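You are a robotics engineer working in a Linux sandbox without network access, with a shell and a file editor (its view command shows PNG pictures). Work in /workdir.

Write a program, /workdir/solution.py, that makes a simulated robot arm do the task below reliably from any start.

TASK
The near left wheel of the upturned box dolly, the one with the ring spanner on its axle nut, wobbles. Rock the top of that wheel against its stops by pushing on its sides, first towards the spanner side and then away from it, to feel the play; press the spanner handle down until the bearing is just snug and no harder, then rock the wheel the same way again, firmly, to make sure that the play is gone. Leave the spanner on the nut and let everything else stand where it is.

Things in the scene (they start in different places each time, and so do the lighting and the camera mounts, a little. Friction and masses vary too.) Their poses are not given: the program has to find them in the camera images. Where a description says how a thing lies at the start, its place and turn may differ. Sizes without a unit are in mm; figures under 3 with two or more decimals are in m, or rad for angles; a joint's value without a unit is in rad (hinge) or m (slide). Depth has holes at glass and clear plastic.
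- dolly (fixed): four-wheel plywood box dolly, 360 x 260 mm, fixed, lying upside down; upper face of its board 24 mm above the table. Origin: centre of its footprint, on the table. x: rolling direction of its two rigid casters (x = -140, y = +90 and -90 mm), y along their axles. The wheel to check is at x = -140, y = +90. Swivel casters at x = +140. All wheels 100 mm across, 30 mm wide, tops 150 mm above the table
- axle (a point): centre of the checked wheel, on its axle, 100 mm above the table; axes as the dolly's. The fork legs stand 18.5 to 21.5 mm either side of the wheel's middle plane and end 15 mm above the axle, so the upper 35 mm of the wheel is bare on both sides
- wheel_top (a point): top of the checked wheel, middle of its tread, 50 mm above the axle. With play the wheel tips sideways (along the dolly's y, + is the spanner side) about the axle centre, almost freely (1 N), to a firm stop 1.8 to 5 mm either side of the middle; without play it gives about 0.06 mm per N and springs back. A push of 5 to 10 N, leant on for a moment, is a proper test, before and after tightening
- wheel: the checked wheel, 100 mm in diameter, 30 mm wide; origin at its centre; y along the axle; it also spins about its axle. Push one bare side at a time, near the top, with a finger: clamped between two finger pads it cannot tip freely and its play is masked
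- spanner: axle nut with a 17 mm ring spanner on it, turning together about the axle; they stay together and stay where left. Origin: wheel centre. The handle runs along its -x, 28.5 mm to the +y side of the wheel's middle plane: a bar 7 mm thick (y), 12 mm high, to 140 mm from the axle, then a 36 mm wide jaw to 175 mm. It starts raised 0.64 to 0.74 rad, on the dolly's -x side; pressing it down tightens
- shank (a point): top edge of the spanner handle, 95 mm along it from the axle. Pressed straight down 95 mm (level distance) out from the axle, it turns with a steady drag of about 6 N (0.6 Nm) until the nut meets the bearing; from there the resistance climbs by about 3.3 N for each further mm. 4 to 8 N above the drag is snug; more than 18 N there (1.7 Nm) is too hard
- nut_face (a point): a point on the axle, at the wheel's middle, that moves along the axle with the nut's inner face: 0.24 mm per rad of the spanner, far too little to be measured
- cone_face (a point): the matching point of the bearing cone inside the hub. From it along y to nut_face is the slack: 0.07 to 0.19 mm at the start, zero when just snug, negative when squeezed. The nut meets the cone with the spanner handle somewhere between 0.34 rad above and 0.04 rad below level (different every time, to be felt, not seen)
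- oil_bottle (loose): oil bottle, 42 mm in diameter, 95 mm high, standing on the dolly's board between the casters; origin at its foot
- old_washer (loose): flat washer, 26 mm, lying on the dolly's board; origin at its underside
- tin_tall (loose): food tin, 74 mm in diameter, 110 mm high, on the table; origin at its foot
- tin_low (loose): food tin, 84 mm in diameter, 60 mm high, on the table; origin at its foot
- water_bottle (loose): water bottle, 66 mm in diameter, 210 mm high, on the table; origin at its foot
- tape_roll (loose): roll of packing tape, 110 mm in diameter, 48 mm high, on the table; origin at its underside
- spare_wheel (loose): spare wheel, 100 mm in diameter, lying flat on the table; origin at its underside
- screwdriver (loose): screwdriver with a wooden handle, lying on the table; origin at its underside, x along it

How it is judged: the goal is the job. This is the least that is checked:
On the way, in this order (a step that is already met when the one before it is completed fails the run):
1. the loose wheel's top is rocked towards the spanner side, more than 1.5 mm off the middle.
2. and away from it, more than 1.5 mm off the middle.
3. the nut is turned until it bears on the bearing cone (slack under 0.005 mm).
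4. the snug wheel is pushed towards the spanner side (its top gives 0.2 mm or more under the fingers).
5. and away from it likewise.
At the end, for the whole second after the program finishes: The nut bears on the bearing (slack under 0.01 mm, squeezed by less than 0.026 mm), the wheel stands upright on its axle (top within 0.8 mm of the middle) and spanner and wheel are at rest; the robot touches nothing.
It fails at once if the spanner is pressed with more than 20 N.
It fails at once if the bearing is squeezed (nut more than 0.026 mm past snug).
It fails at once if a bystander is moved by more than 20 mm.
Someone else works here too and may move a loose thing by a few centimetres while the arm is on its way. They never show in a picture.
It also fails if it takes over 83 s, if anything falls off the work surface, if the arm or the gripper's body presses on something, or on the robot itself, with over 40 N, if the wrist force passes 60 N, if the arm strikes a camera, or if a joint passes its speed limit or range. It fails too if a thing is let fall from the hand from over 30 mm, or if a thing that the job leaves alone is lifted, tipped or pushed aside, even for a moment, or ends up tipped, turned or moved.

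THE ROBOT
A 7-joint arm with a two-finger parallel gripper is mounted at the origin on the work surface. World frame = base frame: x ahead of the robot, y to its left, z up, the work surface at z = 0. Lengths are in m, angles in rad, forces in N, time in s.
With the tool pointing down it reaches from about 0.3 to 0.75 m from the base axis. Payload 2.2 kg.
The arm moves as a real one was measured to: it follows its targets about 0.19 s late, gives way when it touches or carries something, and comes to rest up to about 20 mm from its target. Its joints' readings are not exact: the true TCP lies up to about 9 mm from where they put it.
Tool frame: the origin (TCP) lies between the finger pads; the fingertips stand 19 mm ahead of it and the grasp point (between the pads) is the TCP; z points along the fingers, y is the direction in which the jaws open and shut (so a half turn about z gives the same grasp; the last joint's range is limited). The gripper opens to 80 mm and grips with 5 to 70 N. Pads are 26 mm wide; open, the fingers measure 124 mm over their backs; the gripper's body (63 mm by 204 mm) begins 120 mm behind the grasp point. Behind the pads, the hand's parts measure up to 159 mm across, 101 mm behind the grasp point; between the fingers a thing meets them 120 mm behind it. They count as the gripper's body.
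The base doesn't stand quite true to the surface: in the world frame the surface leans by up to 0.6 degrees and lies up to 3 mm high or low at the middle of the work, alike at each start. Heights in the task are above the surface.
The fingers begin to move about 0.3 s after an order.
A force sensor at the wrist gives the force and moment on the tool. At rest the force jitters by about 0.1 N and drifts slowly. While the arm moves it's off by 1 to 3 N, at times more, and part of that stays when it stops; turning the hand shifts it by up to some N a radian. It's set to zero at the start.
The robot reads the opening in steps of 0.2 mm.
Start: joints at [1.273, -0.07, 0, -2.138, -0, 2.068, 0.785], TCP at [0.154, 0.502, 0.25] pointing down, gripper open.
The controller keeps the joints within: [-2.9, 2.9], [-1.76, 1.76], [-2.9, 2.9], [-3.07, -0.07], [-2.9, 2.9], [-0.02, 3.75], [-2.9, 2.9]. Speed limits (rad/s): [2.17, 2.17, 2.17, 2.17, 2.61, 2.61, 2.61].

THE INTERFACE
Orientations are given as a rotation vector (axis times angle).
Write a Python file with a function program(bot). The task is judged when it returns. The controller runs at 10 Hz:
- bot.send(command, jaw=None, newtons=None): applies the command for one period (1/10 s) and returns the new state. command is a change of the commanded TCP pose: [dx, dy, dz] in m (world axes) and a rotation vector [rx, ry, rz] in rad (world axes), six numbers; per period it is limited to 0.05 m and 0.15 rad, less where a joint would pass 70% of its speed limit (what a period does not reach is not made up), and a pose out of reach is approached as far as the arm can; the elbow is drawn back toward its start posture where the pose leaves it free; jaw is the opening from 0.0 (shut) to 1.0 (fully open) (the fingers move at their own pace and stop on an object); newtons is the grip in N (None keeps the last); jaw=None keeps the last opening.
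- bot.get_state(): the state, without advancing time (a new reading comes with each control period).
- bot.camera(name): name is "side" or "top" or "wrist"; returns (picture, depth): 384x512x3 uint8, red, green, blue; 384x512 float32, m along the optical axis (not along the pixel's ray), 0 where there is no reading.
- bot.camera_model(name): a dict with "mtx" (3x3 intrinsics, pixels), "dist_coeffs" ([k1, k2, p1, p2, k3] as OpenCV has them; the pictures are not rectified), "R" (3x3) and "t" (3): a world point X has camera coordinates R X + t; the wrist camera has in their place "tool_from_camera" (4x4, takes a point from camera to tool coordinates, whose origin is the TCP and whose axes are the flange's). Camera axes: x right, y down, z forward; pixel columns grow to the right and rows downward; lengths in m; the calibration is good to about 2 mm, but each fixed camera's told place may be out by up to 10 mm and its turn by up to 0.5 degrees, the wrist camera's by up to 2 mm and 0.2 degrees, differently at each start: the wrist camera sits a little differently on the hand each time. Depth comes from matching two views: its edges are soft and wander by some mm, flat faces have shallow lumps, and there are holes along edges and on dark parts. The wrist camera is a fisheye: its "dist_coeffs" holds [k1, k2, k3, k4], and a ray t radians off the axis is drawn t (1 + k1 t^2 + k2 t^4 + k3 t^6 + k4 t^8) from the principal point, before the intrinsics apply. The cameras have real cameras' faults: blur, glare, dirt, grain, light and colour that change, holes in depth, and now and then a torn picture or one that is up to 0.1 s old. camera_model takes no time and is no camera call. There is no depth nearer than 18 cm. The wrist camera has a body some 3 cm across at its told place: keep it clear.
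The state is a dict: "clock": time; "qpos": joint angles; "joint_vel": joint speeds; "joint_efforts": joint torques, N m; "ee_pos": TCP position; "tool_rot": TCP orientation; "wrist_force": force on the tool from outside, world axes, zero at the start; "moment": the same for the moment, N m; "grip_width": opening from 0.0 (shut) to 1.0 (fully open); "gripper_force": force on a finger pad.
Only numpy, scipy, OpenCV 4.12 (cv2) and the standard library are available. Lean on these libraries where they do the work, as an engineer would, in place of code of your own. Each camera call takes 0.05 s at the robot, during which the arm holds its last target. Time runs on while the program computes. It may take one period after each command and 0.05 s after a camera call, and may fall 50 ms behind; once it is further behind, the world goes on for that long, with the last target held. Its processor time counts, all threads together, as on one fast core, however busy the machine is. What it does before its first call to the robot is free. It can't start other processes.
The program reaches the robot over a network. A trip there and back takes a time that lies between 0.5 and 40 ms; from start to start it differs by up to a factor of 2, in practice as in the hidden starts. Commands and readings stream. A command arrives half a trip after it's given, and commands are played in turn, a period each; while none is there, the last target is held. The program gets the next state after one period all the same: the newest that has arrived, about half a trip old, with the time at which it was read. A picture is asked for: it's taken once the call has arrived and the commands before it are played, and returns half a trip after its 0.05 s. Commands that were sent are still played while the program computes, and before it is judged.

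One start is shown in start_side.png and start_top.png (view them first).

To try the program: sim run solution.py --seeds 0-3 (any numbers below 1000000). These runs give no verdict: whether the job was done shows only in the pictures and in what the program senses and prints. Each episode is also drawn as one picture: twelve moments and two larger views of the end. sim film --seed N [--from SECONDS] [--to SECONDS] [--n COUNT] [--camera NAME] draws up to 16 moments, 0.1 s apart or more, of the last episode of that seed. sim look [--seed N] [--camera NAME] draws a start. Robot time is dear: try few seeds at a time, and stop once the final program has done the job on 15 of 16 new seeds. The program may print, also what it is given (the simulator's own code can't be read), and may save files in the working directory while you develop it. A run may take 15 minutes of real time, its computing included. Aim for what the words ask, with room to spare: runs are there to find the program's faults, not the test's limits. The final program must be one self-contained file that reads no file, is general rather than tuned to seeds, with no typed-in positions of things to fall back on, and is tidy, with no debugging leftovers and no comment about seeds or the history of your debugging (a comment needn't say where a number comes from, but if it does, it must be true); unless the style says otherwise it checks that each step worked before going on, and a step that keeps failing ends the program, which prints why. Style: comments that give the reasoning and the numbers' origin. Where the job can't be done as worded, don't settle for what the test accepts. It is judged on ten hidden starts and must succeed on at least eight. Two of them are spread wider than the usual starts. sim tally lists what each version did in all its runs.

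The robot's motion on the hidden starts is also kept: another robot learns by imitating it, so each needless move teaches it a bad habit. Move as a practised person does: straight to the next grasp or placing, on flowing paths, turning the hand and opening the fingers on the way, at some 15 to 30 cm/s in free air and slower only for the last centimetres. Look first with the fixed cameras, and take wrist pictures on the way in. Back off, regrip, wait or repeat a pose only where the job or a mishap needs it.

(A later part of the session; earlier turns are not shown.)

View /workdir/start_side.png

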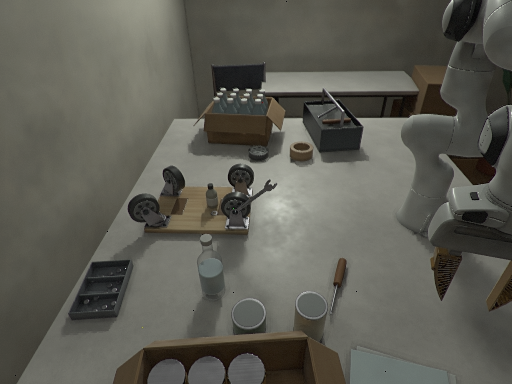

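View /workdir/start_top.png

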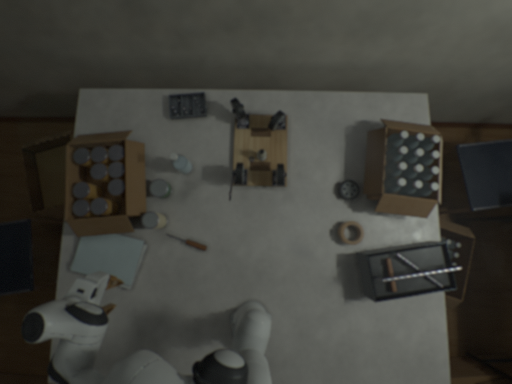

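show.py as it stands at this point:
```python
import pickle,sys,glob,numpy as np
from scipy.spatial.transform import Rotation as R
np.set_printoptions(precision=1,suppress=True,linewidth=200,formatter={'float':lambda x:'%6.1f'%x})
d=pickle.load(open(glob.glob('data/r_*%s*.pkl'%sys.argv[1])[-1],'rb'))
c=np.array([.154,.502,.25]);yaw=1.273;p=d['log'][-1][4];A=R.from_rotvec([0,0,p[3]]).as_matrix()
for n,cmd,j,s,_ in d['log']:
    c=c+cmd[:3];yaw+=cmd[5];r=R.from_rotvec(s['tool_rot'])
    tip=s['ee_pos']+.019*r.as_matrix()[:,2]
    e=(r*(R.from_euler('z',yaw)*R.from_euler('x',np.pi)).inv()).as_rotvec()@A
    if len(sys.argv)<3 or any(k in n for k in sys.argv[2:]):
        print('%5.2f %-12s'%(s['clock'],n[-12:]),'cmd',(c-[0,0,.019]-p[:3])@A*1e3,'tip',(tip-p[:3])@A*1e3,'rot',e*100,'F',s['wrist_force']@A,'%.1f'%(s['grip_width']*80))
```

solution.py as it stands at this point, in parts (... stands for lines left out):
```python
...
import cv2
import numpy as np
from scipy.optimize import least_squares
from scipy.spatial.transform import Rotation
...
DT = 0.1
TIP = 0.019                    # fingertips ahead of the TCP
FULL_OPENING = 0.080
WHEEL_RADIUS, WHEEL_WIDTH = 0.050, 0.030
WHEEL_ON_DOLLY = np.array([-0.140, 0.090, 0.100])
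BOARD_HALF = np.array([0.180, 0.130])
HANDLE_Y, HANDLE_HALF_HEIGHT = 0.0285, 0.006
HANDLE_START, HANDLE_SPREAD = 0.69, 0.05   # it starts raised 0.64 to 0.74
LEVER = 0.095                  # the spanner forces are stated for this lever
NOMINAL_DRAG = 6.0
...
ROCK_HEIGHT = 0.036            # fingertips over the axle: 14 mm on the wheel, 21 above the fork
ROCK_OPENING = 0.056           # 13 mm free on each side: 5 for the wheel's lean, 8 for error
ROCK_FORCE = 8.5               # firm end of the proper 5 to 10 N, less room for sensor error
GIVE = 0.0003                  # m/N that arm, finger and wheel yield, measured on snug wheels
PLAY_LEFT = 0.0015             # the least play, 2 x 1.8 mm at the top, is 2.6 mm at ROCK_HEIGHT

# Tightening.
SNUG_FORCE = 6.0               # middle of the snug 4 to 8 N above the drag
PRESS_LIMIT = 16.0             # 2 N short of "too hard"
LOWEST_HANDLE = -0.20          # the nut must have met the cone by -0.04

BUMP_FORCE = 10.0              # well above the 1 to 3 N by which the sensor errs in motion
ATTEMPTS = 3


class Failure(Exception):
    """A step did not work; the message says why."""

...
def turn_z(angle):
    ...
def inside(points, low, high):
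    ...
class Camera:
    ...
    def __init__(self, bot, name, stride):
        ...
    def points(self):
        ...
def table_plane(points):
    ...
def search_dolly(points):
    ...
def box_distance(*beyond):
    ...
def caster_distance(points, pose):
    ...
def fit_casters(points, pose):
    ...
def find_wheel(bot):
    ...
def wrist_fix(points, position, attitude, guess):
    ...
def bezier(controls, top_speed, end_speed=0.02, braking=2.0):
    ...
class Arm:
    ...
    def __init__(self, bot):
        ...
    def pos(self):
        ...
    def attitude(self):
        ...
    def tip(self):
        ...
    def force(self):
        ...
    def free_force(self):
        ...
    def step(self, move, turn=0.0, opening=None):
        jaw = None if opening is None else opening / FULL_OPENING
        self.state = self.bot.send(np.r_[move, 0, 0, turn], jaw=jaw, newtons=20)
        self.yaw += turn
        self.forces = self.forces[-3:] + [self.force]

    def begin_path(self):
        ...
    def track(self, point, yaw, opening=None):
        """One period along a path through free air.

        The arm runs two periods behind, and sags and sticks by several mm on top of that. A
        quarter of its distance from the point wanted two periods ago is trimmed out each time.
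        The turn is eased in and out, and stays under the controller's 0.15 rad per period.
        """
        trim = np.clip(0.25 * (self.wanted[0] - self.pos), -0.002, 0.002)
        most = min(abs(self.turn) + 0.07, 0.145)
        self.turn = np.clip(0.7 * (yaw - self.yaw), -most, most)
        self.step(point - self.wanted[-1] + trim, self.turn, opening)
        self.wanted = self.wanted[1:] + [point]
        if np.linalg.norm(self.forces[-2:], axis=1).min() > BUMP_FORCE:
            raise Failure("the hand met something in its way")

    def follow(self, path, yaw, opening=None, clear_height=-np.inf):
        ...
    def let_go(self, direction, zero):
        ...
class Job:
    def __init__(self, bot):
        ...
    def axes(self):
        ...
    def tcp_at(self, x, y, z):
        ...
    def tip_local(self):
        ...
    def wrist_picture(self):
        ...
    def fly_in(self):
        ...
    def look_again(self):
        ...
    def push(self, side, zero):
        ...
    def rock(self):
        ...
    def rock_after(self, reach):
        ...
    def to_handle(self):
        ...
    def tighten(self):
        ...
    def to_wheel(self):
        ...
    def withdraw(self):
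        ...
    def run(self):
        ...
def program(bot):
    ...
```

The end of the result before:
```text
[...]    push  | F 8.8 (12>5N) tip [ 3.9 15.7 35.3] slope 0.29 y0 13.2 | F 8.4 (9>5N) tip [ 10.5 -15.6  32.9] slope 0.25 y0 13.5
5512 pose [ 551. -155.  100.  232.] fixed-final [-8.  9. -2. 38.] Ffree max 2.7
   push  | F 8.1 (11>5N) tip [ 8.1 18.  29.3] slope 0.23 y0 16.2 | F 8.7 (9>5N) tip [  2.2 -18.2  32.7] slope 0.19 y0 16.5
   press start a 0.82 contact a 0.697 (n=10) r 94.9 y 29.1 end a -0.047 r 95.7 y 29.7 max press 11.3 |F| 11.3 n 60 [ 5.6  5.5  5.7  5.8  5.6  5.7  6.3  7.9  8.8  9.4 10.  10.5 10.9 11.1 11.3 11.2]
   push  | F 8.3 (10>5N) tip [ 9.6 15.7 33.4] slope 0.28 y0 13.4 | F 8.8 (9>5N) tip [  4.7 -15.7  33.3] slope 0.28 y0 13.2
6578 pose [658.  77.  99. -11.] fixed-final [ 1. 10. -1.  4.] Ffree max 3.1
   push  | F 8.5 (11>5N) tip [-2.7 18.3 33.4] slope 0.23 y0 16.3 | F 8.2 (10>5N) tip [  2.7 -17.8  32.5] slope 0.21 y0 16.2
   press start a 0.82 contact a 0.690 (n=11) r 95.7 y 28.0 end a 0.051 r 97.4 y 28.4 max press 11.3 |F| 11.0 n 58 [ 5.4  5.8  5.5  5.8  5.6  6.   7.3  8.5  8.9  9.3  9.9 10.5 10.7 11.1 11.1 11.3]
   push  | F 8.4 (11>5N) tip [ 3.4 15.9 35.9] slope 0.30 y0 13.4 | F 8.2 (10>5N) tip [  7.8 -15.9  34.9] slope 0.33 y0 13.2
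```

```bash
cd /workdir; python3 show.py 5512 | awk '($1>4.2 && $1<9.2) || ($1>19.5 && $1<24.5)' | cut -c1-150
```

```text
 4.34 after/fly_in cmd [   9.8   -1.4   61.5] tip [  -0.5    2.5   66.7] rot [  -0.5    2.9   -0.8] F [  -0.8   -0.3   -0.7] 56.0
 4.44 after/fly_in cmd [   9.7   -2.0   56.7] tip [   0.0    0.9   61.8] rot [  -0.6    3.0   -0.9] F [  -0.6   -0.6   -0.4] 56.0
 4.54 after/fly_in cmd [   9.5   -2.4   52.3] tip [   0.9   -0.3   57.4] rot [  -0.6    3.0   -0.9] F [  -0.3   -0.1   -0.1] 56.0
 4.64 after/fly_in cmd [   9.0   -2.6   48.2] tip [   1.6   -1.4   53.3] rot [  -0.7    3.0   -0.9] F [  -0.2    0.3   -0.1] 56.0
 4.74 after/fly_in cmd [   8.5   -2.5   44.4] tip [   2.2   -2.3   49.2] rot [  -0.7    3.1   -1.0] F [  -0.2    0.3    0.1] 56.0
 4.84 after/fly_in cmd [   7.7   -2.2   41.1] tip [   2.6   -2.9   45.3] rot [  -0.7    3.1   -1.0] F [  -0.4   -0.4    0.6] 56.0
 4.94 after/fly_in cmd [   6.9   -1.8   39.3] tip [   2.5   -3.0   41.4] rot [  -0.6    3.1   -1.0] F [  -0.3   -0.1    0.0] 56.0
 5.04 er/rock/push cmd [   6.9    1.7   38.2] tip [   2.2   -2.6   38.0] rot [  -0.5    3.1   -1.0] F [   0.1   -0.4   -0.4] 56.0
 5.14 er/rock/push cmd [   6.9    5.2   37.8] tip [   1.9   -1.4   35.6] rot [  -0.3    3.0   -0.9] F [  -0.3   -0.3    0.1] 56.0
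 5.24 er/rock/push cmd [   6.9    8.7   37.8] tip [   2.4    1.0   33.8] rot [  -0.0    3.0   -0.6] F [  -0.5   -0.2   -0.2] 56.0
 5.34 er/rock/push cmd [   6.9   12.2   37.8] tip [   3.4    4.3   32.2] rot [   0.2    2.9   -0.0] F [  -1.1   -0.8   -0.4] 56.0
 5.44 er/rock/push cmd [   6.9   15.7   37.8] tip [   4.6    7.8   30.9] rot [   0.4    2.9    0.5] F [   0.1   -0.5   -0.0] 56.0
 5.54 er/rock/push cmd [   6.9   19.2   37.8] tip [   5.7   11.3   29.7] rot [   0.7    2.8    0.9] F [   0.0   -0.1   -0.5] 56.0
 5.64 er/rock/push cmd [   6.9   22.7   37.8] tip [   7.1   14.1   28.9] rot [   0.8    2.7    1.0] F [  -0.1   -1.5    0.7] 56.0
 5.74 er/rock/push cmd [   6.9   26.2   37.8] tip [   8.0   15.9   29.2] rot [   0.9    2.4    0.9] F [  -0.4   -2.2    0.9] 56.0
 5.84 er/rock/push cmd [   6.9   29.7   37.8] tip [   8.1   16.9   29.7] rot [   0.8    2.2    0.7] F [  -0.1   -3.7   -0.1] 56.0
 5.94 er/rock/push cmd [   6.9   33.0   37.8] tip [   8.0   17.1   29.5] rot [   0.4    2.0    0.6] F [  -0.4   -4.5    0.2] 56.0
 6.04 er/rock/push cmd [   6.9   35.7   37.8] tip [   8.0   17.5   29.5] rot [   0.1    1.9    0.6] F [  -0.2   -5.7   -0.5] 56.0
 6.14 er/rock/push cmd [   6.9   37.6   37.8] tip [   8.1   17.7   29.4] rot [  -0.3    1.8    0.5] F [  -0.3   -6.8   -0.1] 56.0
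 6.24 er/rock/push cmd [   6.9   38.8   37.8] tip [   8.1   17.8   29.4] rot [  -0.6    1.7    0.5] F [  -0.4   -7.2   -0.6] 56.0
 6.34 er/rock/push cmd [   6.9   39.6   37.8] tip [   8.1   17.9   29.3] rot [  -0.9    1.6    0.5] F [   0.0   -7.6   -0.7] 56.0
 6.44 er/rock/push cmd [   6.9   40.2   37.8] tip [   8.1   17.9   29.3] rot [  -1.0    1.6    0.4] F [  -0.2   -8.0   -0.5] 56.2
 6.54 er/rock/push cmd [   6.9   40.4   37.8] tip [   8.1   18.0   29.3] rot [  -1.1    1.5    0.4] F [  -0.1   -8.1   -0.5] 56.2
 6.64 er/rock/push cmd [   6.9   40.6   37.8] tip [   8.1   18.0   29.3] rot [  -1.1    1.5    0.4] F [  -0.1   -8.3   -0.6] 56.2
 6.74 er/rock/push cmd [   6.9   40.7   37.8] tip [   8.1   18.0   29.3] rot [  -1.2    1.4    0.4] F [  -0.0   -8.3   -0.7] 56.2
 6.84 er/rock/push cmd [   6.9   40.8   37.8] tip [   8.1   18.0   29.3] rot [  -1.2    1.4    0.4] F [  -0.1   -8.4   -0.6] 56.2
 6.94 er/rock/push cmd [   6.9   34.8   37.8] tip [   8.1   18.0   29.3] rot [  -1.2    1.4    0.4] F [   0.0   -8.2   -0.8] 56.2
 7.04 er/rock/push cmd [   6.9   28.8   37.8] tip [   8.0   17.7   29.2] rot [  -1.1    1.4    0.3] F [  -0.1   -6.2    0.1] 56.0
 7.14 er/rock/push cmd [   6.9   22.8   37.8] tip [   7.7   17.1   29.2] rot [  -1.0    1.3    0.2] F [  -0.1   -3.7    0.3] 56.0
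 7.24 er/rock/push cmd [   6.9   16.8   37.8] tip [   7.3   16.4   29.1] rot [  -0.9    1.3    0.0] F [  -0.1   -1.9    0.8] 56.0
 7.34 er/rock/push cmd [   6.9   13.3   37.8] tip [   6.9   15.7   29.1] rot [  -0.8    1.3   -0.2] F [  -0.1   -0.1   -0.3] 56.0
 7.44 er/rock/push cmd [   6.9    9.8   37.8] tip [   6.2   14.4   29.0] rot [  -0.7    1.2   -0.5] F [  -0.2    0.1    0.2] 56.0
 7.54 er/rock/push cmd [   6.9    6.3   37.8] tip [   5.1   12.3   28.9] rot [  -0.7    1.2   -0.9] F [  -0.3   -0.3   -0.0] 56.0
 7.64 er/rock/push cmd [   6.9    2.8   37.8] tip [   3.7    9.7   28.9] rot [  -0.6    1.2   -1.1] F [  -0.1   -0.1    0.4] 56.0
 7.74 er/rock/push cmd [   6.9   -0.7   37.8] tip [   2.7    6.6   29.4] rot [  -0.6    1.1   -1.2] F [  -0.1   -0.4   -0.2] 56.0
 7.84 er/rock/push cmd [   6.9   -4.2   37.8] tip [   2.1    3.4   30.2] rot [  -0.7    0.9   -1.3] F [   0.1    0.5   -0.1] 56.0
 7.94 er/rock/push cmd [   6.9   -7.7   37.8] tip [   1.8    0.1   31.2] rot [  -0.7    0.7   -1.3] F [  -0.3   -0.0    0.1] 56.0
 8.04 er/rock/push cmd [   6.9  -11.2   37.8] tip [   1.7   -3.2   31.8] rot [  -0.8    0.5   -1.3] F [   0.1   -0.3    0.5] 56.0
 8.14 er/rock/push cmd [   6.9  -14.7   37.8] tip [   1.8   -6.7   32.0] rot [  -0.9    0.3   -1.3] F [  -0.2   -0.2    0.5] 56.0
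 8.24 er/rock/push cmd [   6.9  -18.2   37.8] tip [   1.8  -10.1   31.9] rot [  -0.9    0.3   -1.3] F [  -0.6    0.9    1.3] 56.0
 8.34 er/rock/push cmd [   6.9  -21.7   37.8] tip [   1.9  -12.4   32.2] rot [  -0.8    0.4   -1.2] F [  -0.5    1.2    0.7] 56.0
 8.44 er/rock/push cmd [   6.9  -25.2   37.8] tip [   2.1  -14.8   32.7] rot [  -0.8    0.4   -1.1] F [  -0.6    1.0    0.8] 56.0
 8.54 er/rock/push cmd [   6.9  -28.7   37.8] tip [   2.1  -17.3   33.4] rot [  -0.7    0.5   -1.1] F [   0.0    3.6    1.7] 56.0
 8.64 er/rock/push cmd [   6.9  -32.2   37.8] tip [   2.2  -17.3   33.2] rot [  -0.4    0.7   -0.9] F [  -0.3    4.0    1.7] 56.0
 8.74 er/rock/push cmd [   6.9  -35.4   37.8] tip [   2.2  -17.6   33.2] rot [  -0.1    1.0   -0.8] F [   0.1    5.4    1.8] 56.0
 8.84 er/rock/push cmd [   6.9  -37.7   37.8] tip [   2.2  -17.8   33.1] rot [   0.2    1.2   -0.7] F [  -0.5    6.4    1.7] 56.0
 8.94 er/rock/push cmd [   6.9  -39.2   37.8] tip [   2.2  -17.9   33.0] rot [   0.7    1.3   -0.7] F [  -0.6    7.4    1.9] 56.0
 9.04 er/rock/push cmd [   6.9  -40.0   37.8] tip [   2.2  -18.0   32.9] rot [   1.0    1.4   -0.6] F [  -0.5    7.7    2.1] 56.0
 9.14 er/rock/push cmd [   6.9  -40.7   37.8] tip [   2.2  -18.1   32.8] rot [   1.2    1.5   -0.6] F [  -0.7    7.9    2.2] 56.2
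19.54 wheel/follow cmd [   6.6   -5.4   70.6] tip [ -13.5    5.2   89.8] rot [   1.2   -0.3   11.7] F [   0.4   -0.3    0.4] 56.0
19.64 wheel/follow cmd [   9.0   -6.4   62.5] tip [  -8.3    2.4   76.6] rot [   1.9    0.5    6.0] F [   0.6   -0.4    0.3] 56.0
19.74 wheel/follow cmd [  10.7   -6.9   56.4] tip [  -4.3    0.4   64.6] rot [   2.2    1.0    3.2] F [  -0.4   -0.2    0.6] 56.0
19.84 wheel/follow cmd [  11.6   -6.8   52.3] tip [  -1.2   -0.7   55.2] rot [   2.4    1.3    1.8] F [   0.3   -0.7    0.1] 56.0
19.94 wheel/follow cmd [  11.8   -6.6   49.4] tip [   1.0   -1.1   48.9] rot [   2.5    1.3    1.2] F [  -0.2   -0.4   -0.1] 56.0
20.04 wheel/follow cmd [  11.5   -6.2   47.4] tip [   2.5   -1.0   44.9] rot [   2.6    1.4    1.0] F [  -0.4    0.4   -0.7] 56.0
20.14 wheel/follow cmd [  10.7   -5.8   45.6] tip [   3.4   -0.7   42.7] rot [   2.6    1.3    0.9] F [  -0.3   -0.2    0.1] 56.0
20.24 wheel/follow cmd [   9.8   -5.5   43.9] tip [   4.0   -0.5   41.5] rot [   2.6    1.3    0.8] F [   0.2   -0.0   -0.1] 56.0
20.34 wheel/follow cmd [   8.8   -5.3   43.4] tip [   4.4   -0.5   40.7] rot [   2.6    1.3    0.8] F [   0.1   -0.1   -0.1] 56.0
20.44 er/rock/push cmd [   8.8   -1.8   42.5] tip [   4.5   -0.6   40.0] rot [   2.6    1.3    0.8] F [  -0.1   -0.1   -0.1] 56.0
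20.54 er/rock/push cmd [   8.8    1.7   41.7] tip [   4.8   -0.2   39.5] rot [   2.6    1.3    0.8] F [  -0.2   -0.6    0.5] 56.0
20.64 er/rock/push cmd [   8.8    5.2   41.0] tip [   5.4    1.5   38.9] rot [   2.6    1.3    0.8] F [  -0.5   -0.3    0.4] 56.0
20.74 er/rock/push cmd [   8.8    8.7   40.4] tip [   6.3    4.5   37.8] rot [   2.6    1.4    0.8] F [  -0.4    0.0    0.1] 56.0
20.84 er/rock/push cmd [   8.8   12.2   40.0] tip [   7.1    8.0   36.3] rot [   2.6    1.4    0.8] F [   0.2    0.6   -0.4] 56.0
20.94 er/rock/push cmd [   8.8   15.7   40.0] tip [   7.7   11.4   34.8] rot [   2.7    1.5    0.9] F [  -0.5   -0.2    0.1] 56.0
21.04 er/rock/push cmd [   8.8   19.2   40.0] tip [   8.7   13.9   33.7] rot [   2.5    1.5    0.9] F [   0.3   -2.2    1.3] 56.0
21.14 er/rock/push cmd [   8.8   22.7   40.0] tip [   9.3   14.0   33.5] rot [   2.1    1.5    0.8] F [  -0.5   -2.8    1.4] 56.0
21.24 er/rock/push cmd [   8.8   26.2   40.0] tip [   9.7   14.3   33.4] rot [   1.8    1.4    0.7] F [  -0.5   -3.6    1.1] 56.0
21.34 er/rock/push cmd [   8.8   29.6   40.0] tip [   9.8   14.7   33.5] rot [   1.5    1.4    0.7] F [  -0.5   -4.6    0.6] 56.0
21.44 er/rock/push cmd [   8.8   32.4   40.0] tip [   9.9   15.0   33.4] rot [   1.1    1.3    0.6] F [  -0.8   -6.0    0.2] 56.0
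21.54 er/rock/push cmd [   8.8   34.1   40.0] tip [   9.9   15.3   33.4] rot [   0.7    1.2    0.6] F [  -0.8   -6.8    0.4] 56.0
21.64 er/rock/push cmd [   8.8   35.3   40.0] tip [   9.8   15.5   33.4] rot [   0.4    1.1    0.5] F [  -0.8   -7.6   -0.2] 56.0
21.74 er/rock/push cmd [   8.8   36.0   40.0] tip [   9.7   15.6   33.4] rot [   0.2    1.0    0.5] F [  -0.4   -8.1    0.1] 56.0
21.84 er/rock/push cmd [   8.8   36.3   40.0] tip [   9.6   15.7   33.4] rot [   0.0    1.0    0.5] F [  -0.3   -8.4    0.0] 56.2
21.94 er/rock/push cmd [   8.8   36.4   40.0] tip [   9.6   15.7   33.4] rot [  -0.0    1.0    0.4] F [  -0.5   -8.6    0.1] 56.2
22.04 er/rock/push cmd [   8.8   36.3   40.0] tip [   9.5   15.7   33.4] rot [  -0.1    0.9    0.4] F [  -0.5   -8.5   -0.0] 56.2
22.14 er/rock/push cmd [   8.8   36.3   40.0] tip [   9.5   15.7   33.4] rot [  -0.1    0.9    0.4] F [  -0.6   -8.4   -0.1] 56.2
22.24 er/rock/push cmd [   8.8   30.3   40.0] tip [   9.5   15.7   33.4] rot [  -0.1    0.9    0.4] F [  -0.4   -8.3   -0.0] 56.2
22.34 er/rock/push cmd [   8.8   24.3   40.0] tip [   9.2   15.1   33.4] rot [  -0.2    1.0    0.3] F [  -0.3   -6.0    0.2] 56.0
22.44 er/rock/push cmd [   8.8   18.3   40.0] tip [   8.9   14.4   33.4] rot [  -0.2    1.0    0.2] F [  -0.4   -3.4    0.1] 56.0
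22.54 er/rock/push cmd [   8.8   12.3   40.0] tip [   8.5   13.8   33.4] rot [  -0.2    1.0    0.1] F [   0.0   -1.5   -0.3] 56.0
22.64 er/rock/push cmd [   8.8    8.8   40.0] tip [   8.1   13.0   33.4] rot [  -0.2    1.0   -0.1] F [  -0.2   -0.1    0.4] 56.0
22.74 er/rock/push cmd [   8.8    5.3   40.0] tip [   7.3   11.3   33.4] rot [  -0.3    1.0   -0.4] F [  -0.4   -0.0    0.1] 56.0
22.84 er/rock/push cmd [   8.8    1.8   40.0] tip [   6.0    9.0   33.4] rot [  -0.4    1.1   -0.8] F [  -0.7   -0.1    0.0] 56.0
22.94 er/rock/push cmd [   8.8   -1.7   40.0] tip [   4.6    6.4   33.4] rot [  -0.4    1.1   -1.0] F [  -0.6   -0.2    0.3] 56.0
23.04 er/rock/push cmd [   8.8   -5.2   40.0] tip [   3.5    3.7   33.6] rot [  -0.5    1.1   -1.0] F [  -0.1   -0.1   -0.3] 56.0
23.14 er/rock/push cmd [   8.8   -8.7   40.0] tip [   3.1    0.8   33.9] rot [  -0.7    1.0   -1.0] F [   0.7   -0.8    0.3] 56.0
23.24 er/rock/push cmd [   8.8  -12.2   40.0] tip [   3.2   -2.4   34.2] rot [  -0.8    0.9   -1.0] F [  -0.2   -0.3    0.3] 56.0
23.34 er/rock/push cmd [   8.8  -15.7   40.0] tip [   3.5   -5.7   34.2] rot [  -0.9    0.9   -0.9] F [  -0.8   -0.3    0.3] 56.0
23.44 er/rock/push cmd [   8.8  -19.2   40.0] tip [   3.7   -9.3   34.1] rot [  -1.0    0.8   -0.9] F [  -0.1   -0.0    0.2] 56.0
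23.54 er/rock/push cmd [   8.8  -22.7   40.0] tip [   3.9  -13.0   33.9] rot [  -1.1    0.7   -0.9] F [   0.1    0.3   -0.4] 56.0
23.64 er/rock/push cmd [   8.8  -26.2   40.0] tip [   4.0  -14.1   34.0] rot [  -0.7    0.8   -0.9] F [  -0.4    2.5   -0.4] 56.0
23.74 er/rock/push cmd [   8.8  -29.7   40.0] tip [   4.2  -14.3   33.8] rot [  -0.5    1.0   -0.7] F [  -0.1    3.4    1.3] 56.0
23.84 er/rock/push cmd [   8.8  -33.2   40.0] tip [   4.3  -14.6   33.8] rot [  -0.2    1.1   -0.6] F [  -0.6    4.4    1.2] 56.0
23.94 er/rock/push cmd [   8.8  -36.0   40.0] tip [   4.3  -14.9   33.7] rot [   0.2    1.3   -0.5] F [  -0.7    5.9    1.6] 56.0
24.04 er/rock/push cmd [   8.8  -37.9   40.0] tip [   4.4  -15.2   33.6] rot [   0.7    1.4   -0.5] F [  -0.6    6.7    1.7] 56.0
24.14 er/rock/push cmd [   8.8  -39.1   40.0] tip [   4.5  -15.4   33.5] rot [   1.0    1.5   -0.5] F [  -0.8    7.3    1.8] 56.0
24.24 er/rock/push cmd [   8.8  -40.0   40.0] tip [   4.6  -15.5   33.4] rot [   1.3    1.6   -0.4] F [  -0.8    7.8    1.7] 56.2
24.34 er/rock/push cmd [   8.8  -40.4   40.0] tip [   4.6  -15.6   33.4] rot [   1.5    1.7   -0.4] F [  -0.8    8.0    1.8] 56.2
24.44 er/rock/push cmd [   8.8  -40.8   40.0] tip [   4.7  -15.6   33.3] rot [   1.6    1.7   -0.4] F [  -0.6    8.4    1.8] 56.2
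```

```bash
cd /workdir; python3 - <<'E'
s=open('solution.py').read()
def r(a,b):
    global s
    assert s.count(a)==1,a
    s=s.replace(a,b)
r("jaw=jaw, newtons=20)","jaw=jaw, newtons=GRIP)")
r("BUMP_FORCE = 10.0 ","GRIP = 20.0                    # holds a finger in its place against twice the pushing force\nBUMP_FORCE = 10.0 ")
r("        if np.linalg.norm(self.forces[-2:], axis=1).min() > BUMP_FORCE:\n","        if np.linalg.norm(self.forces[-2:], axis=1).min() > BUMP_FORCE:    # twice running\n")
r("GRIP = 20.0                    # holds a finger in its place against twice the pushing force","GRIP = 20.0                    # over twice the push, so that a finger keeps its place")
open('solution.py','w').write(s)
E
sed -n '/^class Job/,$p' solution.py; sim run solution.py --seeds 2000-2007 | grep -v -e drawn -e printed
```

```text
class Job:
    def __init__(self, bot):
        self.bot = bot
        self.wrist = Camera(bot, "wrist", 2)
        self.pose = find_wheel(bot)
        self.arm = Arm(bot)
        self.handle_angle = HANDLE_START
        self.drag = NOMINAL_DRAG

    @property
    def axes(self):
        return turn_z(self.pose[3])

    def tcp_at(self, x, y, z):
        """The TCP position that puts the fingertips at a local point."""
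        return self.pose[:3] + self.axes @ [x, y, z + TIP]

    def tip_local(self):
        return (self.arm.tip - self.pose[:3]) @ self.axes

    def wrist_picture(self):
        """Points, and the hand's pose when they were taken: 0.05 s before the call returned."""
        before = self.arm.state
        points = self.wrist.points()
        after = self.bot.get_state()
        share = 1 - 0.05 / max(after["clock"] - before["clock"], 0.05)
        position = (1 - share) * np.array(before["ee_pos"]) + share * np.array(after["ee_pos"])
        return points, position, self.arm.attitude

    def fly_in(self):
        """One arc from the start down astride the wheel, corrected by wrist pictures on the way.

        The arc keeps the fingertips above the tallest things (the handle's end, 0.23, and the
        water bottle) and ends straight down. The median of three fixes outvotes a stale picture.
        """
        arm, first = self.arm, self.pose.copy()
        start, start_yaw, goal = arm.pos, arm.yaw, self.tcp_at(0, 0, ROCK_HEIGHT)
        lead = start + 0.3 * (goal - start)
        path = bezier([start, np.r_[lead[:2], 0.33], np.r_[goal[:2], 0.40], goal], 0.28, braking=1.4)
        picture_heights = [0.125, 0.085, 0.050]     # above the goal; much lower there is no depth
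        shift, fixes, picture = np.zeros(4), [], None
        arm.begin_path()
        for i, point in enumerate(path):
            if not fixes and point[2] - goal[2] < 0.04:
                raise Failure("the wrist camera did not show the wheel on the way in")
            shift += 0.4 * (self.pose - first - shift)          # blend the corrections in
            turned = (1 - np.cos(np.pi * min((i + 1) / (0.6 * len(path)), 1))) / 2
            yaw = start_yaw + turned * (first[3] - start_yaw)
            arm.track(point + shift[:3], yaw + shift[3], ROCK_OPENING)
            if picture is not None:     # worked on a period after it was taken, as the arm moves
                fix, picture = wrist_fix(*picture, self.pose), None
                if fix is not None:
                    fixes.append(fix)
                    self.pose = np.median(fixes, axis=0)
            elif picture_heights and i > len(path) / 2 and arm.pos[2] - goal[2] < picture_heights[0]:
                picture_heights.pop(0)
                picture = self.wrist_picture()

    def look_again(self):
        """After a mishap: go back above the wheel, take a still picture and come down again."""
        arm = self.arm
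        arm.let_go(np.array([0, 0, 1.0]), np.zeros(3))
        above = self.tcp_at(0, 0, 0.11)
        path = bezier([arm.pos, np.r_[arm.pos[:2], max(arm.pos[2], above[2])], above], 0.15)
        arm.follow(np.vstack([path, [above] * 4]), self.pose[3], ROCK_OPENING, above[2] - 0.04)
        fix = wrist_fix(*self.wrist_picture(), self.pose)
        if fix is None:
            raise Failure("the wrist camera does not show the wheel")
        self.pose = fix
        path = bezier([arm.pos, self.tcp_at(0, 0, 0.11), self.tcp_at(0, 0, ROCK_HEIGHT)], 0.15)
        arm.follow(path, self.pose[3])

    def push(self, side, zero):
        """Lean on the wheel for half a second, towards side (+1 or -1) along y.

        The arm is soft (about 0.4 N/mm), so a speed in proportion to the force still missing
        settles without overshoot. Returns where the fingertips would be without their give.
        """
        arm, direction = self.arm, side * self.axes[:, 1]
        leaning = []
        for _ in range(60):
            force = -(arm.force - zero) @ direction
            _, y, z = self.tip_local()
            leaning = leaning + [y - side * GIVE * force] if force > ROCK_FORCE - 1 else []
            if len(leaning) > 5:
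                return np.mean(leaning[-3:])
            if side * y > ROCK_OPENING / 2 + 0.005:
                break
            # Quicker while the other finger is still unloading, 3.5 cm/s up to the touch.
            speed = 0.06 if force < -3 else np.clip(0.007 * (ROCK_FORCE - force), -0.02, 0.035)
            move = speed * DT * direction
            if abs(force) < 1:                      # not yet at the wheel's side
                if min(f[2] for f in arm.forces[-2:]) > BUMP_FORCE / 2:
                    raise Failure("a finger stands on the tread")
                move[2] = 0.2 * min(ROCK_HEIGHT - z, 0)     # make up a descent that stuck short
            arm.step(move)
        raise Failure("the finger did not meet the wheel's side")

    def rock(self):
        """Push towards the spanner, then away. Returns the play at the fingertips' height."""
        zero = self.arm.free_force()
        towards, away = self.push(+1, zero), self.push(-1, zero)
        play = towards - away - (self.arm.state["grip_width"] * FULL_OPENING - WHEEL_WIDTH)
        self.arm.let_go(self.axes[:, 1], zero)
        if not -0.003 < play < 0.014:               # the stops are at most 10 mm apart
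            raise Failure("what the fingers rocked is not as wide as the wheel")
        self.pose[:3] += self.axes[:, 1] * (towards + away) / 2    # touch knows the middle best
        return play

    def rock_after(self, reach):
        """Get astride the wheel by the given move and rock it; after a mishap, look again."""
        for attempt in range(ATTEMPTS):
            try:
                reach()
                return self.rock()
            except Failure as reason:
                if attempt == ATTEMPTS - 1:
                    raise
                print(f"Looking again: {reason}.")
                reach = self.look_again

    def to_handle(self):
        """Up off the wheel and over to just above the handle, shutting and turning on the way."""
        angle = self.handle_angle + HANDLE_SPREAD + 0.12        # 11 mm or more of free run-up
        c, s = np.cos(angle), np.sin(angle)
        x, z = -LEVER * c + HANDLE_HALF_HEIGHT * s, LEVER * s + HANDLE_HALF_HEIGHT * c
        path = bezier([self.arm.pos, self.tcp_at(0, 0, 0.06), self.tcp_at(0, 0, 0.12),
                       self.tcp_at(x + 0.03 * s, HANDLE_Y, max(z + 0.03 * c, 0.09)),
                       self.tcp_at(x, HANDLE_Y, z)], 0.15, braking=1.6)
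        self.arm.follow(path, self.pose[3] + np.pi / 2, 0.0, self.tcp_at(0, 0, WHEEL_RADIUS)[2])

    def tighten(self):
        """Press the handle along its arc until it is snug. Returns the force above the drag.

        The press is the moment about the axle, as a force at LEVER. The drag is measured while
        the handle runs freely, so the sensor's offset drops out of the difference.
        """
        arm = self.arm
        spot = np.array([LEVER, HANDLE_Y])          # radius and y to keep the fingertips at
        running, snug, touched, last_angle = [], [], False, self.handle_angle
        try:
            for period in range(150):
                if period <= 4:                     # the run-up: same pose and pace as the press
                    zero = arm.free_force()
                x, y, z = self.tip_local()
                radius = np.hypot(x, z)
                angle = np.arctan2(z, -x) - np.arcsin(HANDLE_HALF_HEIGHT / radius)
                outward, onward = np.array([x, 0, z]) / radius, np.array([-z, 0, x]) / radius
                felt = (arm.force - zero) @ self.axes
                press = -felt @ onward * radius / LEVER
                if press > 2.5:                     # near half the drag: on the handle
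                    if not touched:
                        spot, touched = np.array([radius, y]), True
                    self.handle_angle = angle
                    # Of the 2 mm commanded per period, the bearing lets only about 0.5 through.
                    if (last_angle - angle) * radius > 0.0011:
                        running.append(press)
                        if len(running) >= 5:
                            self.drag = np.median(running[-15:])
                last_angle = angle

                goal = min(self.drag + SNUG_FORCE, PRESS_LIMIT - 1)
                snug = snug + [press] if press > goal - 0.8 else []
                if len(snug) >= 3:                  # held, so no flicker of the sensor
                    return np.mean(snug) - self.drag
                if press > PRESS_LIMIT:
                    raise Failure("the spanner resists too hard")
                if angle < self.handle_angle - HANDLE_SPREAD - 0.15:
                    raise Failure("the fingertips are not on the handle")
                if angle < LOWEST_HANDLE:
                    raise Failure("the nut does not meet the bearing")

                # Arm and bearing together yield about 2 mm/N: this settles in half a second.
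                move = onward * DT * np.clip(0.004 * (goal - press), -0.02, 0.02)
                # Stay on the spot, but give way to side forces: 1 N weighs as much as 2 mm.
                move += outward * (0.1 * (spot[0] - radius) + 0.0002 * felt @ outward)
                move[1] += 0.1 * (spot[1] - y) + 0.0002 * felt[1]
                arm.step(self.axes @ move)
            raise Failure("the press did not settle")
        finally:
            arm.let_go(np.array([0, 0, 1.0]), zero)

    def to_wheel(self):
        """Up off the handle and down astride the wheel, opening and turning back on the way."""
        x, y, z = self.tip_local()
        path = bezier([self.arm.pos, self.tcp_at(x, y, max(z + 0.04, 0.11)), self.tcp_at(0, 0, 0.12),
                       self.tcp_at(0, 0, 0.10), self.tcp_at(0, 0, ROCK_HEIGHT)], 0.15, braking=1.6)
        self.arm.follow(path, self.pose[3], ROCK_OPENING, self.arm.pos[2] + 0.008)

    def withdraw(self):
        """Lift the fingertips 50 mm clear of the wheel."""
        path = bezier([self.arm.pos, self.tcp_at(0, 0, 0.05), self.tcp_at(0, 0, 0.10)], 0.15, braking=4)
        self.arm.follow(path, self.arm.yaw)

    def run(self):
        play = self.rock_after(self.fly_in)
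        print(f"Play before: {play * 1000:.1f} mm.")
        for _ in range(ATTEMPTS):
            try:
                self.to_handle()
                excess = self.tighten()
                trouble = None
                print(f"Snug at {self.handle_angle:.2f} rad, "
                      f"{excess:.1f} N above a drag of {self.drag:.1f} N.")
            except Failure as reason:
                trouble = str(reason)
                print(f"Not tightened: {trouble}.")
            play = self.rock_after(self.to_wheel)
            print(f"Play after: {play * 1000:.1f} mm.")
            if trouble is None and play < PLAY_LEFT:
                self.withdraw()
                return
        self.withdraw()
        raise Failure(trouble or "the wheel still has play")


def program(bot):
    try:
        Job(bot).run()
        print("Done: the bearing is snug and the play is gone.")
    except Failure as reason:
        print(f"Stopped: {reason}.")
seed 2000: ran (27.37 s, 0.24 s of it while the program computed)
  peaks (forces smoothed over 0.04 s; joint_speed as a share of its limit): {'wrist_N': 11.4, 'joint_speed': 0.56}
    Play before: 4.9 mm.
    Snug at -0.01 rad, 5.3 N above a drag of 5.9 N.
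    Play after: 0.1 mm.
    Done: the bearing is snug and the play is gone.
seed 2001: ran (25.67 s, 0.24 s of it while the program computed)
  peaks (forces smoothed over 0.04 s; joint_speed as a share of its limit): {'wrist_N': 10.95, 'joint_speed': 0.54}
    Play before: 3.4 mm.
    Snug at 0.23 rad, 5.4 N above a drag of 5.8 N.
    Play after: 0.3 mm.
    Done: the bearing is snug and the play is gone.
seed 2002: ran (25.76 s, 0.23 s of it while the program computed)
  peaks (forces smoothed over 0.04 s; joint_speed as a share of its limit): {'wrist_N': 11.26, 'joint_speed': 0.55}
    Play before: 4.5 mm.
    Snug at 0.08 rad, 5.6 N above a drag of 5.7 N.
    Play after: 0.3 mm.
    Done: the bearing is snug and the play is gone.
seed 2003: ran (25.67 s, 0.24 s of it while the program computed)
  peaks (forces smoothed over 0.04 s; joint_speed as a share of its limit): {'wrist_N': 11.6, 'joint_speed': 0.53}
    Play before: 4.1 mm.
    Snug at 0.06 rad, 5.5 N above a drag of 5.6 N.
    Play after: -0.4 mm.
    Done: the bearing is snug and the play is gone.
seed 2004: ran (24.83 s, 0.19 s of it while the program computed)
  peaks (forces smoothed over 0.04 s; joint_speed as a share of its limit): {'wrist_N': 11.5, 'joint_speed': 0.53}
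    Play before: 3.6 mm.
    Snug at 0.24 rad, 5.6 N above a drag of 5.9 N.
    Play after: 0.1 mm.
    Done: the bearing is snug and the play is gone.
seed 2005: ran (27.72 s, 0.18 s of it while the program computed)
  peaks (forces smoothed over 0.04 s; joint_speed as a share of its limit): {'wrist_N': 11.29, 'joint_speed': 0.57}
    Play before: 4.9 mm.
    Snug at -0.07 rad, 5.5 N above a drag of 5.8 N.
    Play after: 0.1 mm.
    Done: the bearing is snug and the play is gone.
seed 2006: ran (25.76 s, 0.2 s of it while the program computed)
  peaks (forces smoothed over 0.04 s; joint_speed as a share of its limit): {'wrist_N': 11.43, 'joint_speed': 0.54}
    Play before: 4.4 mm.
    Snug at 0.12 rad, 5.5 N above a drag of 5.8 N.
    Play after: 0.6 mm.
    Done: the bearing is snug and the play is gone.
seed 2007: ran (25.77 s, 0.24 s of it while the program computed)
  peaks (forces smoothed over 0.04 s; joint_speed as a share of its limit): {'wrist_N': 11.19, 'joint_speed': 0.54}
    Play before: 4.0 mm.
    Snug at 0.20 rad, 5.6 N above a drag of 5.4 N.
    Play after: 0.1 mm.
    Done: the bearing is snug and the play is gone.
8 run
```

```bash
cd /workdir; sim run solution.py --seeds 2008-2015 | grep -v -e printed; sim tally
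```

```text
seed 2008: ran (26.04 s, 0.22 s of it while the program computed)
  peaks (forces smoothed over 0.04 s; joint_speed as a share of its limit): {'wrist_N': 11.17, 'joint_speed': 0.53}
    Play before: 4.8 mm.
    Snug at -0.02 rad, 5.5 N above a drag of 5.6 N.
    Play after: 0.1 mm.
    Done: the bearing is snug and the play is gone.
seed 2009: ran (26.76 s, 0.23 s of it while the program computed)
  peaks (forces smoothed over 0.04 s; joint_speed as a share of its limit): {'wrist_N': 11.63, 'joint_speed': 0.6}
    Play before: 3.9 mm.
    Snug at 0.09 rad, 5.4 N above a drag of 5.9 N.
    Play after: -0.1 mm.
    Done: the bearing is snug and the play is gone.
seed 2010: ran (26.45 s, 0.23 s of it while the program computed)
  peaks (forces smoothed over 0.04 s; joint_speed as a share of its limit): {'wrist_N': 11.41, 'joint_speed': 0.54}
    Play before: 4.7 mm.
    Snug at -0.04 rad, 5.6 N above a drag of 5.6 N.
    Play after: -0.2 mm.
    Done: the bearing is snug and the play is gone.
seed 2011: ran (26.44 s, 0.21 s of it while the program computed)
  peaks (forces smoothed over 0.04 s; joint_speed as a share of its limit): {'wrist_N': 11.14, 'joint_speed': 0.54}
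    Play before: 4.7 mm.
    Snug at 0.00 rad, 5.4 N above a drag of 5.6 N.
    Play after: 0.3 mm.
    Done: the bearing is snug and the play is gone.
seed 2012: ran (26.14 s, 0.19 s of it while the program computed)
  peaks (forces smoothed over 0.04 s; joint_speed as a share of its limit): {'wrist_N': 10.97, 'joint_speed': 0.54}
    Play before: 4.6 mm.
    Snug at 0.15 rad, 5.5 N above a drag of 5.3 N.
    Play after: 0.8 mm.
    Done: the bearing is snug and the play is gone.
seed 2013: ran (26.9 s, 0.17 s of it while the program computed)
  peaks (forces smoothed over 0.04 s; joint_speed as a share of its limit): {'wrist_N': 11.47, 'joint_speed': 0.54}
    Play before: 5.1 mm.
    Snug at -0.07 rad, 5.7 N above a drag of 5.9 N.
    Play after: 0.0 mm.
    Done: the bearing is snug and the play is gone.
seed 2014: ran (26.23 s, 0.19 s of it while the program computed)
  peaks (forces smoothed over 0.04 s; joint_speed as a share of its limit): {'wrist_N': 11.15, 'joint_speed': 0.54}
    Play before: 4.6 mm.
    Snug at -0.05 rad, 5.4 N above a drag of 6.0 N.
    Play after: -0.3 mm.
    Done: the bearing is snug and the play is gone.
seed 2015: ran (25.85 s, 0.22 s of it while the program computed)
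  peaks (forces smoothed over 0.04 s; joint_speed as a share of its limit): {'wrist_N': 11.14, 'joint_speed': 0.54}
    Play before: 4.8 mm.
    Snug at 0.10 rad, 5.4 N above a drag of 5.6 N.
    Play after: 0.8 mm.
    Done: the bearing is snug and the play is gone.
seed 2008 drawn, picture: /workdir/pics/film_37_2008.png
seed 2009 drawn, picture: /workdir/pics/film_37_2009.png
seed 2010 drawn, picture: /workdir/pics/film_37_2010.png
seed 2011 drawn, picture: /workdir/pics/film_37_2011.png
seed 2012 drawn, picture: /workdir/pics/film_37_2012.png
seed 2013 drawn, picture: /workdir/pics/film_37_2013.png
seed 2014 drawn, picture: /workdir/pics/film_37_2014.png
seed 2015 drawn, picture: /workdir/pics/film_37_2015.png
8 run
version 1, probe.py: 6 runs, on seeds 0-5; peak wrist force 0 N, highest fall 0 mm, largest shift of a thing to be left alone 0 mm
version 2, e1.py: 3 runs, on seeds 0-2; peak wrist force 1 N, highest fall 0 mm, largest shift of a thing to be left alone 0 mm
version 3, dev.py: 1 runs, on seeds 1; peak wrist force 11 N, highest fall 0 mm, largest shift of a thing to be left alone 0 mm
version 4, dev.py: 4 runs, on seeds 0,2-4; peak wrist force 11 N, highest fall 0 mm, largest shift of a thing to be left alone 0 mm
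version 5, fault.py: 1 runs, on seeds 5; peak wrist force 17 N, highest fall 0 mm, largest shift of a thing to be left alone 0 mm
version 6, dev.py: 6 runs, on seeds 100-105; peak wrist force 12 N, highest fall 0 mm, largest shift of a thing to be left alone 0 mm
version 7, solution.py as it stands: 16 runs, on seeds 2000-2015; peak wrist force 12 N, highest fall 0 mm, largest shift of a thing to be left alone 0 mm
```

View /workdir/pics/film_37_2012.png

```bash
cd /workdir; mkdir -p dev; mv probe.py perc.py e1.py v.py v2.py wrap.py show.py an.py off*.py dev.py fault.py data dev/; rm -rf __pycache__; ls; grep -n -i -E "seed|open\(|pickle" solution.py
```

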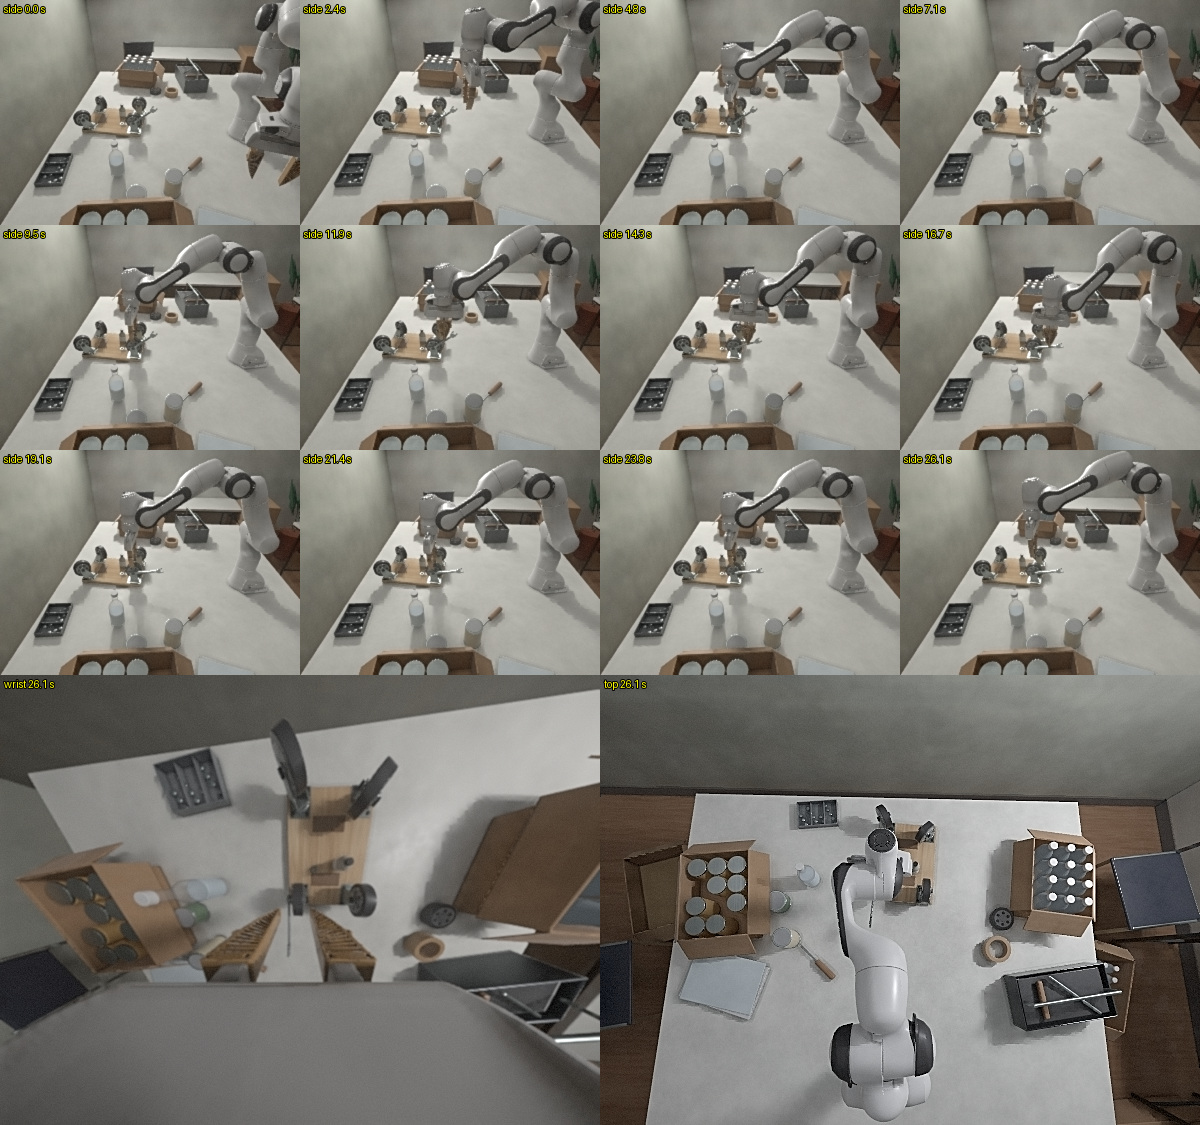

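```text
dev
pics
solution.py
start_side.png
start_top.png
```

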